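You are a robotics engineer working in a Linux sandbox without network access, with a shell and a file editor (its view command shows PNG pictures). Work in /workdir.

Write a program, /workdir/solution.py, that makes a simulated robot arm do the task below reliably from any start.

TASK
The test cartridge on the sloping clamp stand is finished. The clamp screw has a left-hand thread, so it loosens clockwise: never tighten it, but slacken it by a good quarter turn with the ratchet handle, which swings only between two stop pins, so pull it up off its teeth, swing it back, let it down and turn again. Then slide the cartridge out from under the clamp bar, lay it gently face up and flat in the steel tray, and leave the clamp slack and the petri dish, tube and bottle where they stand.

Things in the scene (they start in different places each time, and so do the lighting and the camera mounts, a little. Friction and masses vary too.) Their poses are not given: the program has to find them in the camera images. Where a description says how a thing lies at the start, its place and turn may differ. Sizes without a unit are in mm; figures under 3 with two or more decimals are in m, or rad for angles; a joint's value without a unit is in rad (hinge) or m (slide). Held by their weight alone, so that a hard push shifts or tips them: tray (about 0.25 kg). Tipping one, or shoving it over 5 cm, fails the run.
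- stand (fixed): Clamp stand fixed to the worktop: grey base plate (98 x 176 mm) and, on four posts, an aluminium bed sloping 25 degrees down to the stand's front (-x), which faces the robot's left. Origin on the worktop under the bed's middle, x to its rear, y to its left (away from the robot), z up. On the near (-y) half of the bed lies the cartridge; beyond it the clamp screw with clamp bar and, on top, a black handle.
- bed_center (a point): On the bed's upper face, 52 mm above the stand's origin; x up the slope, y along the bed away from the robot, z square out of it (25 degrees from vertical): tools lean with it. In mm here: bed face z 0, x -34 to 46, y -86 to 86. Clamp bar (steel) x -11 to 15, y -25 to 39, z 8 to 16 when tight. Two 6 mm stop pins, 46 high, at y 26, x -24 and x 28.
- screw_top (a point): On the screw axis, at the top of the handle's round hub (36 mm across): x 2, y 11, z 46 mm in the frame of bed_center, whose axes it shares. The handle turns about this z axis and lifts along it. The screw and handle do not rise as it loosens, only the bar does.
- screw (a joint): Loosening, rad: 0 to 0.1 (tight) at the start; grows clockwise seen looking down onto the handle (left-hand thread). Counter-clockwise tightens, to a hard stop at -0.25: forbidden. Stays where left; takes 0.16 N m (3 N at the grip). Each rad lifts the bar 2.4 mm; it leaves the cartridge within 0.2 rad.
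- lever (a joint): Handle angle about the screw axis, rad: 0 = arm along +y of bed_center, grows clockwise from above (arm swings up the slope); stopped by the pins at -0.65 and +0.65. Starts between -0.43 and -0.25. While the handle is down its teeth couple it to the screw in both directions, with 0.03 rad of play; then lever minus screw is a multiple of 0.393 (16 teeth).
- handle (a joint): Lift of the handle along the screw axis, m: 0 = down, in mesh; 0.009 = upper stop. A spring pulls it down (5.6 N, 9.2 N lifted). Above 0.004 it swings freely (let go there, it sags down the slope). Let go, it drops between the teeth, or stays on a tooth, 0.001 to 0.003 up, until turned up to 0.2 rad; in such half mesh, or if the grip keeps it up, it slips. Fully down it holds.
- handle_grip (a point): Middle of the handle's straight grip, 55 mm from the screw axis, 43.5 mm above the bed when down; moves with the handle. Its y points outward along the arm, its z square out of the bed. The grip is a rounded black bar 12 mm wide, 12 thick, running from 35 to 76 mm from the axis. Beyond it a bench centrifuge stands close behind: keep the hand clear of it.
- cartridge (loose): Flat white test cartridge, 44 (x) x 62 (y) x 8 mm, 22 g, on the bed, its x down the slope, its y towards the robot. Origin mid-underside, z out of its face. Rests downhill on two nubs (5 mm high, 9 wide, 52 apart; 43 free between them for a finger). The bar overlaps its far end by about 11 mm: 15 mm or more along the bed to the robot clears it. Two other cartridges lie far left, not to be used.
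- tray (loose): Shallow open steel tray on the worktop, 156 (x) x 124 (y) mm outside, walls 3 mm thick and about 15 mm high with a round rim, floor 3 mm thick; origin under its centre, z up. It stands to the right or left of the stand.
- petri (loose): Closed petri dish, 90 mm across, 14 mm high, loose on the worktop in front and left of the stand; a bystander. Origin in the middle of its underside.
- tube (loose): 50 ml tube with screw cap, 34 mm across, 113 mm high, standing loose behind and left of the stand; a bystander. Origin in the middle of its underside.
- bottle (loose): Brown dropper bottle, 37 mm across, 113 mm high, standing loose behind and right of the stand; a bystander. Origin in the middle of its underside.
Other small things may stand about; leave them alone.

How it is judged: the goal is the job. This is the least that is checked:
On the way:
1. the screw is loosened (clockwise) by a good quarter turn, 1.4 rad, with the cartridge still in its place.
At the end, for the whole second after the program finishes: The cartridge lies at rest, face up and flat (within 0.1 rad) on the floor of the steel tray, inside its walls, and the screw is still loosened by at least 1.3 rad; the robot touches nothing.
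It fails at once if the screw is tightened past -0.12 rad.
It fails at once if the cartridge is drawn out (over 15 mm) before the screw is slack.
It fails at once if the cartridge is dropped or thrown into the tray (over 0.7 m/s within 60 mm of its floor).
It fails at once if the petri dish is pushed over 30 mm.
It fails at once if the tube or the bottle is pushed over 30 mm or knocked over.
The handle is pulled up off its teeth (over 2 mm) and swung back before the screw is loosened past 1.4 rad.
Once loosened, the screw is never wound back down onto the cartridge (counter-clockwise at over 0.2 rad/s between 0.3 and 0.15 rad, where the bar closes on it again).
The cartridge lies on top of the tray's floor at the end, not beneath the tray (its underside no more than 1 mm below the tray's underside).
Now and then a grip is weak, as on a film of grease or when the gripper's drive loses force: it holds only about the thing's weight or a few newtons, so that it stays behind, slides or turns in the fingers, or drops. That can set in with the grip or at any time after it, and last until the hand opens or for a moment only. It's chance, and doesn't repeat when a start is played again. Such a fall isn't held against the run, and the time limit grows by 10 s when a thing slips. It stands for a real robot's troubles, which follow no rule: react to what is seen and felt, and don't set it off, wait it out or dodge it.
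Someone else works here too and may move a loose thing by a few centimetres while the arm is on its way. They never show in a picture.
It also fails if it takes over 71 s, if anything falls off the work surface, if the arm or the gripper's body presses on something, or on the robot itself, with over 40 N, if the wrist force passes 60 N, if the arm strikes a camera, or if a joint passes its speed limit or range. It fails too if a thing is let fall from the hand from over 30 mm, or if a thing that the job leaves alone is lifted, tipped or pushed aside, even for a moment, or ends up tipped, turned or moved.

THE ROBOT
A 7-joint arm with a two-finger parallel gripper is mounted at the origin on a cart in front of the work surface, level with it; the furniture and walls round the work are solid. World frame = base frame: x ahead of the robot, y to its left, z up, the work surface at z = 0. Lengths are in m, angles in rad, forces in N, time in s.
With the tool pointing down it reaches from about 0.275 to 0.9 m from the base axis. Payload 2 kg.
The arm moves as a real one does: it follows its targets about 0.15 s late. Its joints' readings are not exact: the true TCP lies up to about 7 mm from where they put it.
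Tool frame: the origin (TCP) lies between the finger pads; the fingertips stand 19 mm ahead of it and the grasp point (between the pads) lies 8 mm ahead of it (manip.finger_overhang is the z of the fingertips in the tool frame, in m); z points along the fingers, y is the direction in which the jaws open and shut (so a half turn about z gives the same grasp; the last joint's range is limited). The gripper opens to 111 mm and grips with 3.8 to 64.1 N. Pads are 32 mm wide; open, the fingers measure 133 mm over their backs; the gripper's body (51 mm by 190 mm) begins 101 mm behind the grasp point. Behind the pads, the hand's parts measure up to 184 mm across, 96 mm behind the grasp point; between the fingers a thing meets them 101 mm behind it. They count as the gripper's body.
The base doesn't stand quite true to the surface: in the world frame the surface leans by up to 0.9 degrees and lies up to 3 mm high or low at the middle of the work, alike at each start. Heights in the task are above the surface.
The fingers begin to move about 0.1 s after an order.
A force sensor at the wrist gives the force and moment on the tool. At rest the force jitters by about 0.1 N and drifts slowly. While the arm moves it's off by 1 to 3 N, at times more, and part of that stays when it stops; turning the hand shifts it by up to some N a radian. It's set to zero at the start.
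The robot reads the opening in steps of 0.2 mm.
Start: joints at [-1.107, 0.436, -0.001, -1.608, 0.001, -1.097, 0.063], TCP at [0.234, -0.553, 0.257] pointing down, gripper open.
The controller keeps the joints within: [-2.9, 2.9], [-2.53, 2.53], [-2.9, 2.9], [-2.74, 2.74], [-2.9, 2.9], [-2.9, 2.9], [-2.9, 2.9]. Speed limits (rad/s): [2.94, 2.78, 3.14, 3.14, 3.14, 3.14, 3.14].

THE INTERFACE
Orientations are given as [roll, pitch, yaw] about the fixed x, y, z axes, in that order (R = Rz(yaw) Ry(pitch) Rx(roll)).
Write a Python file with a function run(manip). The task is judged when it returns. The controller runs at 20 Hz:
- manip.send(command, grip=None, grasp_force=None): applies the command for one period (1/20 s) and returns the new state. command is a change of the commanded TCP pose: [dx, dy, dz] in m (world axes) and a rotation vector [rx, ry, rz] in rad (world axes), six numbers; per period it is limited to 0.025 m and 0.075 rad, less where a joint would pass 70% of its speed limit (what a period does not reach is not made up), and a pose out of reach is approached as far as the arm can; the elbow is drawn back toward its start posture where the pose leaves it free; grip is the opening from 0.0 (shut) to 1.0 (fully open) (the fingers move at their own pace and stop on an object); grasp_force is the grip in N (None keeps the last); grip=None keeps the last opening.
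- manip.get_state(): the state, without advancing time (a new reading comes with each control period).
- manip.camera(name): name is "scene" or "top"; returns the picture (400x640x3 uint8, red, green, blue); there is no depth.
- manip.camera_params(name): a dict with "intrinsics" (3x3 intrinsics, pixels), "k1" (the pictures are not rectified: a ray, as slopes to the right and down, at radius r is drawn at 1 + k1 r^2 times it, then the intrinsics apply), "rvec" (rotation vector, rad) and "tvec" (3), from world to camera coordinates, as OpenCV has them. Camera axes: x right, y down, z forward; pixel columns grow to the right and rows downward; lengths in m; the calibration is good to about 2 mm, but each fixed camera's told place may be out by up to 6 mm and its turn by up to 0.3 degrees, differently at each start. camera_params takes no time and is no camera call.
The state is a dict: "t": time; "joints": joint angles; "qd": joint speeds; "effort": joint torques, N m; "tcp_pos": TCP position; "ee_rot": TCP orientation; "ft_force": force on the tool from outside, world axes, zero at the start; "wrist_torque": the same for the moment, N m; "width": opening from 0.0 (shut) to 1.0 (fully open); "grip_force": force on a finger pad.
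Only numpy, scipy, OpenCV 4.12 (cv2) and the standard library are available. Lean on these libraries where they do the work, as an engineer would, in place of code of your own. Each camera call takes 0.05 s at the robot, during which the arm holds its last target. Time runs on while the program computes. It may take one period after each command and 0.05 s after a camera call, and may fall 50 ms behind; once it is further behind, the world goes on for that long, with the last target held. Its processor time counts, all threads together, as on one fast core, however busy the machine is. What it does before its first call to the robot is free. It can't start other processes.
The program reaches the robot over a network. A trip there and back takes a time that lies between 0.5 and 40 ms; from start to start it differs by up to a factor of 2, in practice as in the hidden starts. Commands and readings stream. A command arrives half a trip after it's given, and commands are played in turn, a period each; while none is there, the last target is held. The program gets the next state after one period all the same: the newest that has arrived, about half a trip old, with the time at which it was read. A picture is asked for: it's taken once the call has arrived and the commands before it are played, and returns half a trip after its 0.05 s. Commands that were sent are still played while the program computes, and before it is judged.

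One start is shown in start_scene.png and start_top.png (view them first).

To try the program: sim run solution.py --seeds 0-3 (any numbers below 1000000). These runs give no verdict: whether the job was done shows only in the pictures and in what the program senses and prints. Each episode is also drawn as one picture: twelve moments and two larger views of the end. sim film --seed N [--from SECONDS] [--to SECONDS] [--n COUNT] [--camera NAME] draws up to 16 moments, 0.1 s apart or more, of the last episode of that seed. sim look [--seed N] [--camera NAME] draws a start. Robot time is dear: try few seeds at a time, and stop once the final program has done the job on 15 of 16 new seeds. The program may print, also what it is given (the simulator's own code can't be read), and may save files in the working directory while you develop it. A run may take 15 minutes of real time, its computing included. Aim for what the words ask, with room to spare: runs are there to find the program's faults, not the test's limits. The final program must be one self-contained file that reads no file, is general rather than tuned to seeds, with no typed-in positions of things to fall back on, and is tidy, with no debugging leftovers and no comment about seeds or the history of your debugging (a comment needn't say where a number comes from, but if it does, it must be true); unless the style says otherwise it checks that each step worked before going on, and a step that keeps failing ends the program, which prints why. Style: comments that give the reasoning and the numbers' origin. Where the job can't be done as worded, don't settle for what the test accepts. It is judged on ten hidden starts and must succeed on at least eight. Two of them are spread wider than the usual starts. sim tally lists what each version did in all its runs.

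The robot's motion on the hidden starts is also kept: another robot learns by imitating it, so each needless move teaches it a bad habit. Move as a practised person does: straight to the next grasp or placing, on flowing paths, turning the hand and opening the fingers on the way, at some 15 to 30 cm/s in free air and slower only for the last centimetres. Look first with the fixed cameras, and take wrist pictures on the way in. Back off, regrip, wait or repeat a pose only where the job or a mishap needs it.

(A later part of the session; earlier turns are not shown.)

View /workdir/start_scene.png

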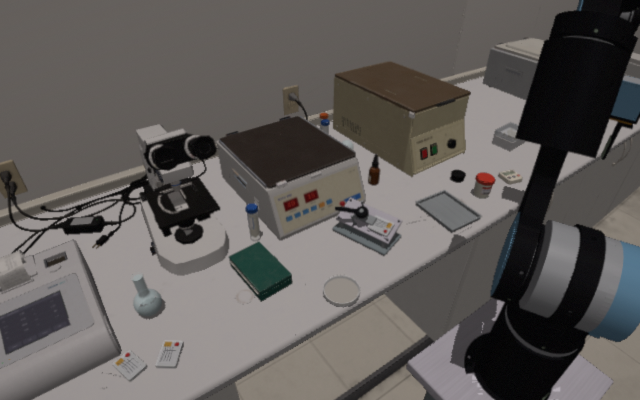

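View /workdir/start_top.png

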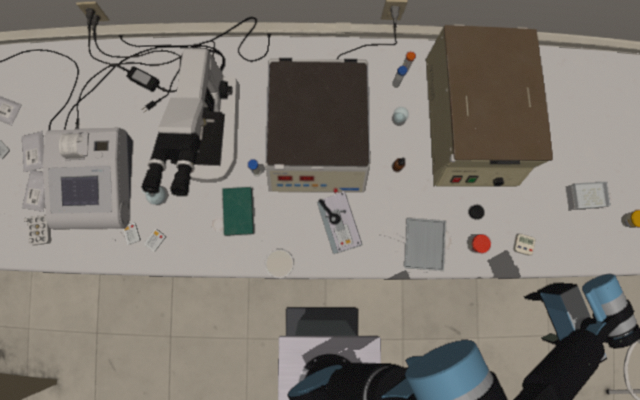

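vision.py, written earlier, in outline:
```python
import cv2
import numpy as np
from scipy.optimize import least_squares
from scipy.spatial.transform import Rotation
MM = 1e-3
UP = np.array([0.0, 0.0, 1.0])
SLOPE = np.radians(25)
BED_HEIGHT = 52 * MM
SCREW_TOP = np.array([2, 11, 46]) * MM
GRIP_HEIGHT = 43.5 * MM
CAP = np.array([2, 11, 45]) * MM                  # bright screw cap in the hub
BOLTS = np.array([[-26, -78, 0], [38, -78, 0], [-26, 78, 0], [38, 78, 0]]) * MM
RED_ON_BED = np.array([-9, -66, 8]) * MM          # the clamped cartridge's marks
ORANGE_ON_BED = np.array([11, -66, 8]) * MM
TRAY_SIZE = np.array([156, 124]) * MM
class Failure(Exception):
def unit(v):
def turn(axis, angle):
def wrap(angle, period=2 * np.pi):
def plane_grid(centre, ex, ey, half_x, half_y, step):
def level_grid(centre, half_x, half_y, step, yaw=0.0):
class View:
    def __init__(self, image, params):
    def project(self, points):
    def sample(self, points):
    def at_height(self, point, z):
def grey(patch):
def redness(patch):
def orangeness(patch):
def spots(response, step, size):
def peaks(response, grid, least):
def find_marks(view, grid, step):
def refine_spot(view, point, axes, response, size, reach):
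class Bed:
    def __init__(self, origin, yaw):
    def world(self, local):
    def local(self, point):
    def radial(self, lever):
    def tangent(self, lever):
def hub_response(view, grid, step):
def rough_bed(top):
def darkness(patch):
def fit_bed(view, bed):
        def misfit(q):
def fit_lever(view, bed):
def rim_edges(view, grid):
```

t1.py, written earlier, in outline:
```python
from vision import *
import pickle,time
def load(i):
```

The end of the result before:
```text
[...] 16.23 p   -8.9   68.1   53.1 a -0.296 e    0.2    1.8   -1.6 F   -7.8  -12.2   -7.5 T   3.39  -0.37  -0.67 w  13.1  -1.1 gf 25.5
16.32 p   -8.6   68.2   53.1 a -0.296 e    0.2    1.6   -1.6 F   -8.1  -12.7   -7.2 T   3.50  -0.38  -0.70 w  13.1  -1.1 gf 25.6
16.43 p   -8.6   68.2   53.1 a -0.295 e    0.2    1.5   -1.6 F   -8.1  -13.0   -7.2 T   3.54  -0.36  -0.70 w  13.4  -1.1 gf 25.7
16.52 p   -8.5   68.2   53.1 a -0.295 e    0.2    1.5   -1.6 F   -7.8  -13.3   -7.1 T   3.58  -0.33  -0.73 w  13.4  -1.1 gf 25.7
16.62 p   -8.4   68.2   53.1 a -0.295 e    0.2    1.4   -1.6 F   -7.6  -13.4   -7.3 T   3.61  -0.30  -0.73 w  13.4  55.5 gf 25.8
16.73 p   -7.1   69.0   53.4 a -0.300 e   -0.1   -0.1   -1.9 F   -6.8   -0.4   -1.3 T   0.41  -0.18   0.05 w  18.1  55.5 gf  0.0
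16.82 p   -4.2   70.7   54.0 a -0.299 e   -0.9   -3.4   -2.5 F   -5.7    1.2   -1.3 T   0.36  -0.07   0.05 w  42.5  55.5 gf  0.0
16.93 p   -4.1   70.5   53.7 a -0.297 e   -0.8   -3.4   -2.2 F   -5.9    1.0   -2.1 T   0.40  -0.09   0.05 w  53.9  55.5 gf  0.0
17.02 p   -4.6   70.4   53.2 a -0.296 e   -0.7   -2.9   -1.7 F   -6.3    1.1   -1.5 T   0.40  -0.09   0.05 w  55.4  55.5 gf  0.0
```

```bash
cd /workdir; cat > pics.py <<'E'
import sys,pickle,cv2,numpy as np
from vision import *
log,pics,N=pickle.load(open('data/run_%03d.pkl'%int(sys.argv[1]),'rb'))
T=[]
for i in map(int,sys.argv[2:]):
    st,n,im,p=pics[i];v=View(im,p);u,w=v.project(st['tcp_pos']+[0,0,.1]).astype(int)
    u=np.clip(u,100,540);w=np.clip(w,110,290)
    T.append(cv2.resize((255*(im[w-110:w+110,u-100:u+100,::-1]/255.)**.6).astype(np.uint8),None,fx=4,fy=4,interpolation=cv2.INTER_CUBIC))
cv2.imwrite('z.png',np.hstack(T))
E
python3 pics.py 0 5 6
```

View /workdir/z.png

View /workdir/pics/film_19_0.png

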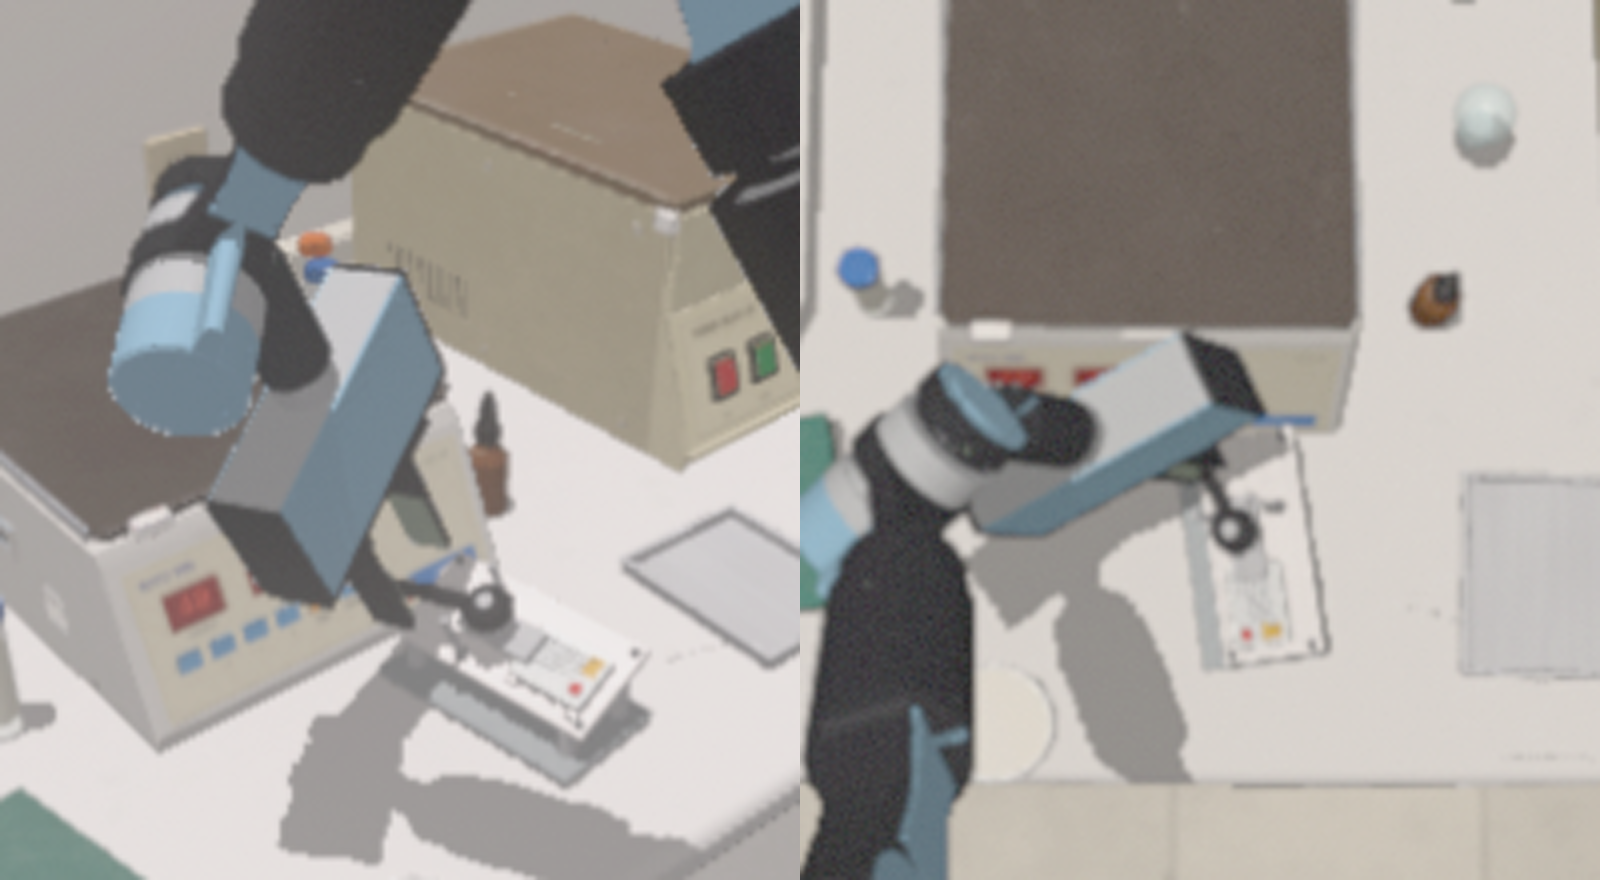

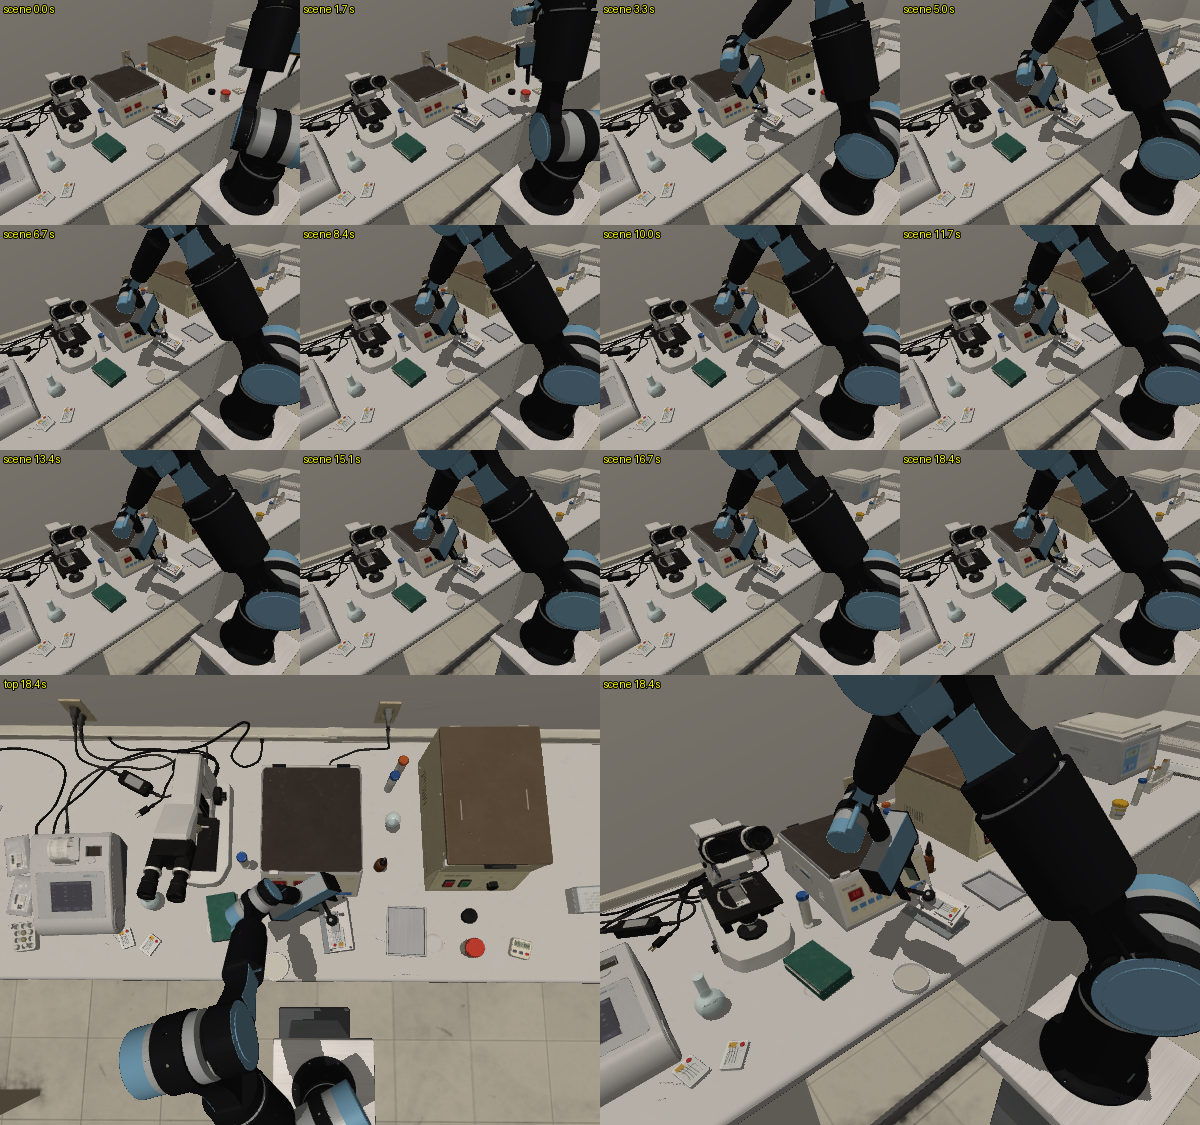

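```bash
cd /workdir; cat > kin.py <<'E'
import pickle,itertools
from vision import *
np.set_printoptions(precision=4,suppress=True,linewidth=200)
log,pics,N=pickle.load(open('data/run_000.pkl','rb'))
Q=np.array([s['joints'] for s in log[:90:3]]);P=np.array([s['tcp_pos'] for s in log[:90:3]]);RR=Rotation.from_euler('xyz',[s['ee_rot'] for s in log[:90:3]]).as_matrix()
print(Q[0],Q[-1])
Z,Y=np.eye(3)[2],np.eye(3)[1]
def chain(q,sg):
    R=np.eye(3);o=[]
    for i in range(7): R=R@turn(Z if i%2==0 else Y,sg[i]*q[i]);o.append(R)
    return o
res=[]
for sg in itertools.product((1,-1),repeat=7):
    E=np.array([chain(q,sg)[-1].T@R for q,R in zip(Q,RR)]);res.append((E.std(0).max(),sg,E[0]))
res.sort(key=lambda r:r[0])
for r in res[:3]:print(r)
sg=res[0][1]
A=np.vstack([np.c_[Z,c[0][:,1],c[2][:,2],c[2][:,1],c[2][:,0],c[4][:,2],c[4][:,1],c[4][:,0],c[6][:,2]] for c in (chain(q,sg) for q in Q)])
x=np.linalg.lstsq(A,P.ravel(),rcond=None);print(x[0],x[3],abs(A@x[0]-P.ravel()).max())
E
python3 kin.py
python3 - <<'E'
import pickle,cv2,numpy as np
T=[]
for i in (0,1):
  d=pickle.load(open('/workdir/data/cap_%02d.pkl'%i,'rb'))
  T.append(np.hstack([cv2.resize((255*(a/255.)**.5).astype(np.uint8),None,fx=5,fy=5,interpolation=cv2.INTER_CUBIC) for a in(d['top'][0][110:220,120:260,::-1],d['scene'][0][100:210,100:240,::-1])]))
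cv2.imwrite('/workdir/z.png',np.vstack(T))
E
```

View /workdir/z.png

```text
[-1.1066  0.437  -0.0011 -1.609   0.0007 -1.0971  0.063 ] [ 0.3129  0.5678  0.0292 -1.8945 -0.5956 -0.8658  0.3399]
(np.float64(2.346589575270178e-16), (1, 1, 1, -1, 1, -1, 1), array([[-1.,  0.,  0.],
       [-0., -1.,  0.],
       [-0.,  0.,  1.]]))
(np.float64(0.07806304779168911), (1, 1, -1, 1, -1, 1, -1), array([[-0.6374,  0.1054, -0.7633],
       [-0.1054, -0.9932, -0.0491],
       [-0.7633,  0.0491,  0.6441]]))
(np.float64(0.0917048070617832), (1, 1, 1, 1, -1, 1, -1), array([[-0.6376,  0.1033, -0.7634],
       [-0.1033, -0.9935, -0.0482],
       [-0.7634,  0.0482,  0.6441]]))
[ 0.3076  0.09    0.5282 -0.078  -0.      0.4222 -0.05   -0.      0.3363] [10.8972  9.4075  7.7072  1.2382  1.2006  0.4398  0.3093  0.248   0.1486] 8.881784197001252e-16
```

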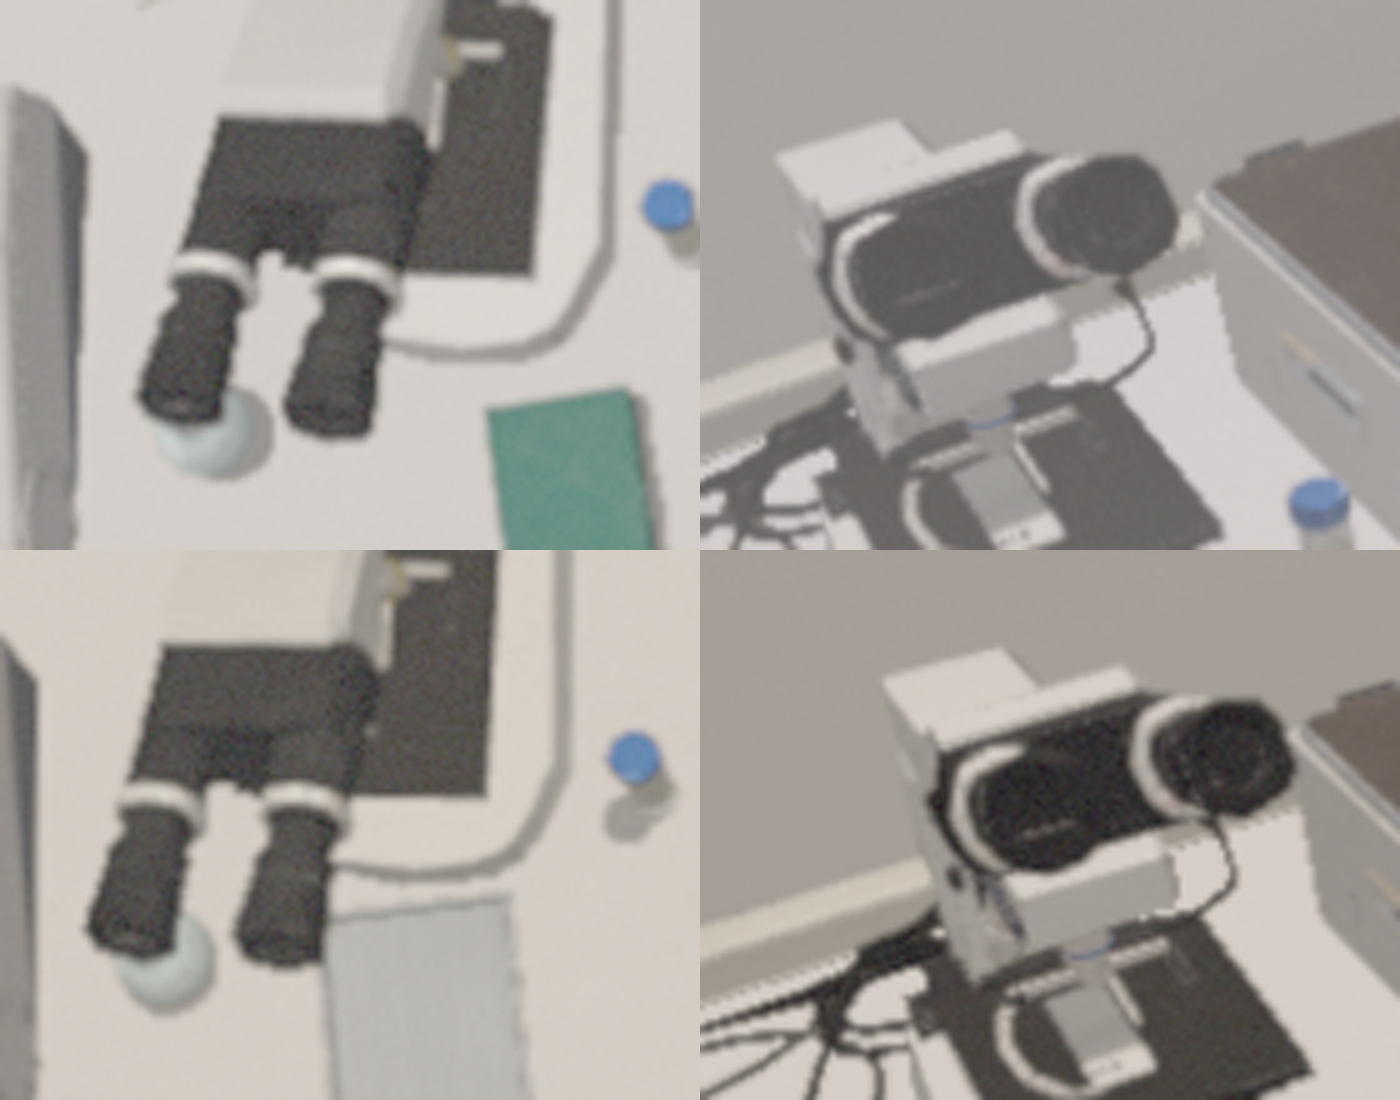

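```bash
cd /workdir; cat > fk.py <<'E'
from vision import *
Z,Y=np.eye(3)[2],np.eye(3)[1]
sg=(1,1,1,-1,1,-1,1)
def fk(q):
    R=np.eye(3);c=[]
    for i in range(7): R=R@turn(Z if i%2==0 else Y,sg[i]*q[i]);c.append(R)
    E=.3076*Z+.09*c[0][:,1]+.5282*c[2][:,2]-.078*c[2][:,1]
    W=E+.4222*c[4][:,2]-.05*c[4][:,1]
    return W+.3363*c[6][:,2],c[6]@np.diag([-1,-1,1]),W,c[4]
E
cat > o.py <<'E'
from fk import *
import pickle
log,pics,N=pickle.load(open('data/run_000.pkl','rb'))
T=[]
for i in (4,5):
    st,n,im,p=pics[i];v=View(im,p);P,R,W,c=fk(st['joints'])
    u,w=v.project(W).astype(int);a=cv2.resize((255*(im[w-60:w+60,u-70:u+70,::-1]/255.)**.6).astype(np.uint8),None,fx=6,fy=6,interpolation=cv2.INTER_CUBIC)
    px=lambda X:tuple(((v.project(X)-[u-70,w-60]+.5)*6).astype(int))
    for s in(-.04,0,.04,.08,.12):
        cv2.circle(a,px(W+s*c[:,1]),3,(0,0,255),-1)
    for s in(-.035,.115):
        for t in np.arange(0,6.28,.1): cv2.circle(a,px(W+s*c[:,1]+.035*(np.cos(t)*c[:,0]+np.sin(t)*c[:,2])),1,(0,255,0),-1)
    T.append(a)
from t1 import load
A=[0,0]
for i in range(16):
    V=load(i);b=rough_bed(V[0])
    for k,v in enumerate(V):
        B=fit_bed(v,b);A[k]=A[k]+v.sample(plane_grid(B.world([0,-.04,.005+.003*(k==0)]),-B.R[:,1],B.R[:,0],.06,.07,1/6000))[:720,:840]/16
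cv2.imwrite('z.png',np.vstack([np.hstack(T),np.clip((np.hstack(A)[...,::-1]-.4)*280,0,255).astype(np.uint8)]))
E
python3 o.py
```

View /workdir/z.png

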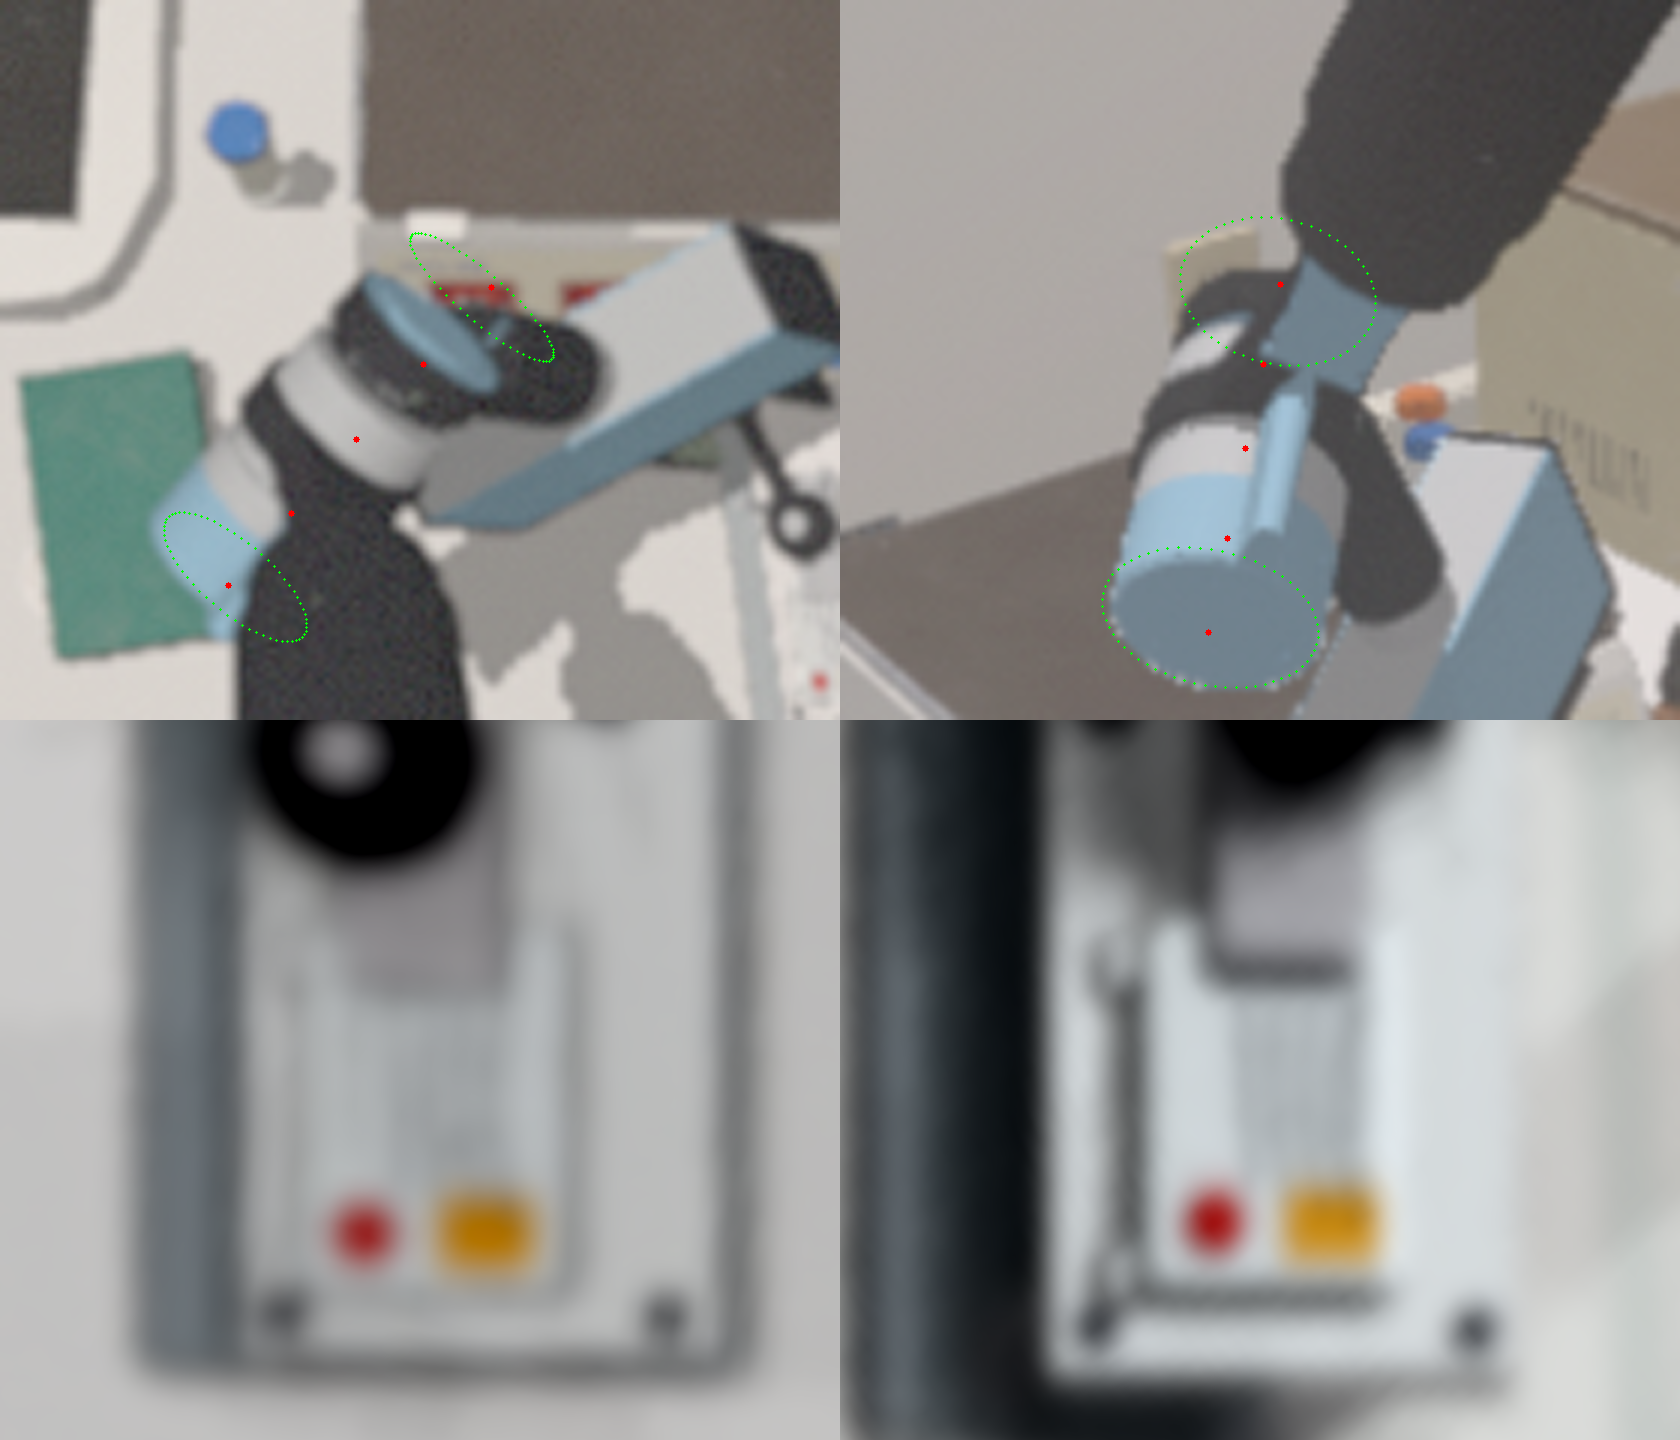

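```bash
cd /workdir; cat > clear.py <<'E'
from fk import *
def ik(p,R):
    def f(q):
        P,Q,_,_=fk(np.insert(q,2,0.));return np.r_[P-p,.3*Rotation.from_matrix(Q@R.T).as_rotvec()]
    return np.insert(least_squares(f,[np.arctan2(p[1],p[0]),.5,-1.9,0,-.8,0]).x,2,0.)
def seg(a,b,n=12): return np.linspace(a,b,n)
EYE=np.vstack([seg([.55,y,.39],[.68,y,.32]) for y in(.367,.435)])
def clearance(q):
    P,R,W,c=fk(q)
    pts=np.vstack([seg(W+.01*c[:,1],W+.1*c[:,1]),seg(W,W+.15*R[:,2]),seg(W+.05*c[:,1],W+.05*c[:,1]-.3*c[:,2])])
    e=np.linalg.norm(pts[:,None]-EYE,axis=-1).min()-.04-.024
    box=np.array([[x,y,z] for x in(-.026,.026) for y in np.linspace(-.095,.095,9) for z in(-.088,-.16)]+[[x,y,z] for x in(-.016,.016) for y in(-.02,.02) for z in np.linspace(.019,-.08,6)])@R.T+P
    n=unit(np.array([-.135,0,.053]))
    d=np.max([(box-[.655,0,.158])@n,box[:,2]-.16,box[:,1]-.19,-.115-box[:,1]],0).min()
    return e,d
if __name__=='__main__':
  for x,y,yaw in[(.525,.06,20),(.525,.1,35),(.52,.1,0),(.52,.1,-25),(.51,0,-35),(.52,0,-10)]:
    b=Bed([x,y,.052],np.radians(yaw));o=[]
    for lean in(0,8,15,22):
        r=[]
        for L in(-.4,0,.5):
            R=turn(b.tangent(L),np.radians(lean))@np.c_[b.radial(L),b.tangent(L),-b.normal]
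            assert R[:,2]@b.radial(L)>=-1e-9 or 1
            if R[:,2]@b.radial(L)<0: R=turn(b.tangent(L),-np.radians(2*lean))@R
            p=b.world([.002,.011,GRIP_HEIGHT])+.056*b.radial(L)-.008*R[:,2]
            q=ik(p,R);r.append([*clearance(q),abs(q[5])])
        o.append((np.min(r,0)*[1e3,1e3,57]).round())
    print(x,y,yaw,*o)
  for x,y in[(.535,.4),(.51,.43),(.56,.36),(.56,.3)]:
    for lean in(15,20):
      o=[]
      for az in(-30,0,20,40):
        R=turn(Z,np.radians(az))@turn(Y,-np.radians(lean))@np.diag([1,-1,-1]);o.append(round(clearance(ik(np.array([x-.02,y,.025]),R))[0]*1e3))
      print(x,y,lean,o)
E
python3 clear.py
```

```text
0.525 0.06 20 [50. 22. 44.] [97. 22. 33.] [118.  22.  23.] [143.  22.  15.]
0.525 0.1 35 [49. 30. 38.] [96. 30. 27.] [129.  31.  17.] [160.  31.   9.]
0.52 0.1 0 [-17.   7.  55.] [29. 17. 45.] [43. 17. 36.] [56. 17. 27.]
0.52 0.1 -25 [-14.  -4.  64.] [-5.  0. 56.] [14. -1. 48.] [16. -1. 40.]
0.51 0 -35 [104. -19.  63.] [100.  -9.  54.] [94. -1. 46.] [96.  0. 39.]
0.52 0 -10 [63.  1. 54.] [91.  3. 44.] [124.  11.  35.] [122.  13.  26.]
0.535 0.4 15 [54, 69, 60, 48]
0.535 0.4 20 [81, 97, 87, 75]
0.51 0.43 15 [82, 89, 87, 69]
0.51 0.43 20 [111, 117, 113, 92]
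0.56 0.36 15 [35, 41, 43, 43]
0.56 0.36 20 [57, 70, 72, 70]
0.56 0.3 15 [33, 61, 75, 60]
0.56 0.3 20 [56, 86, 102, 64]
```

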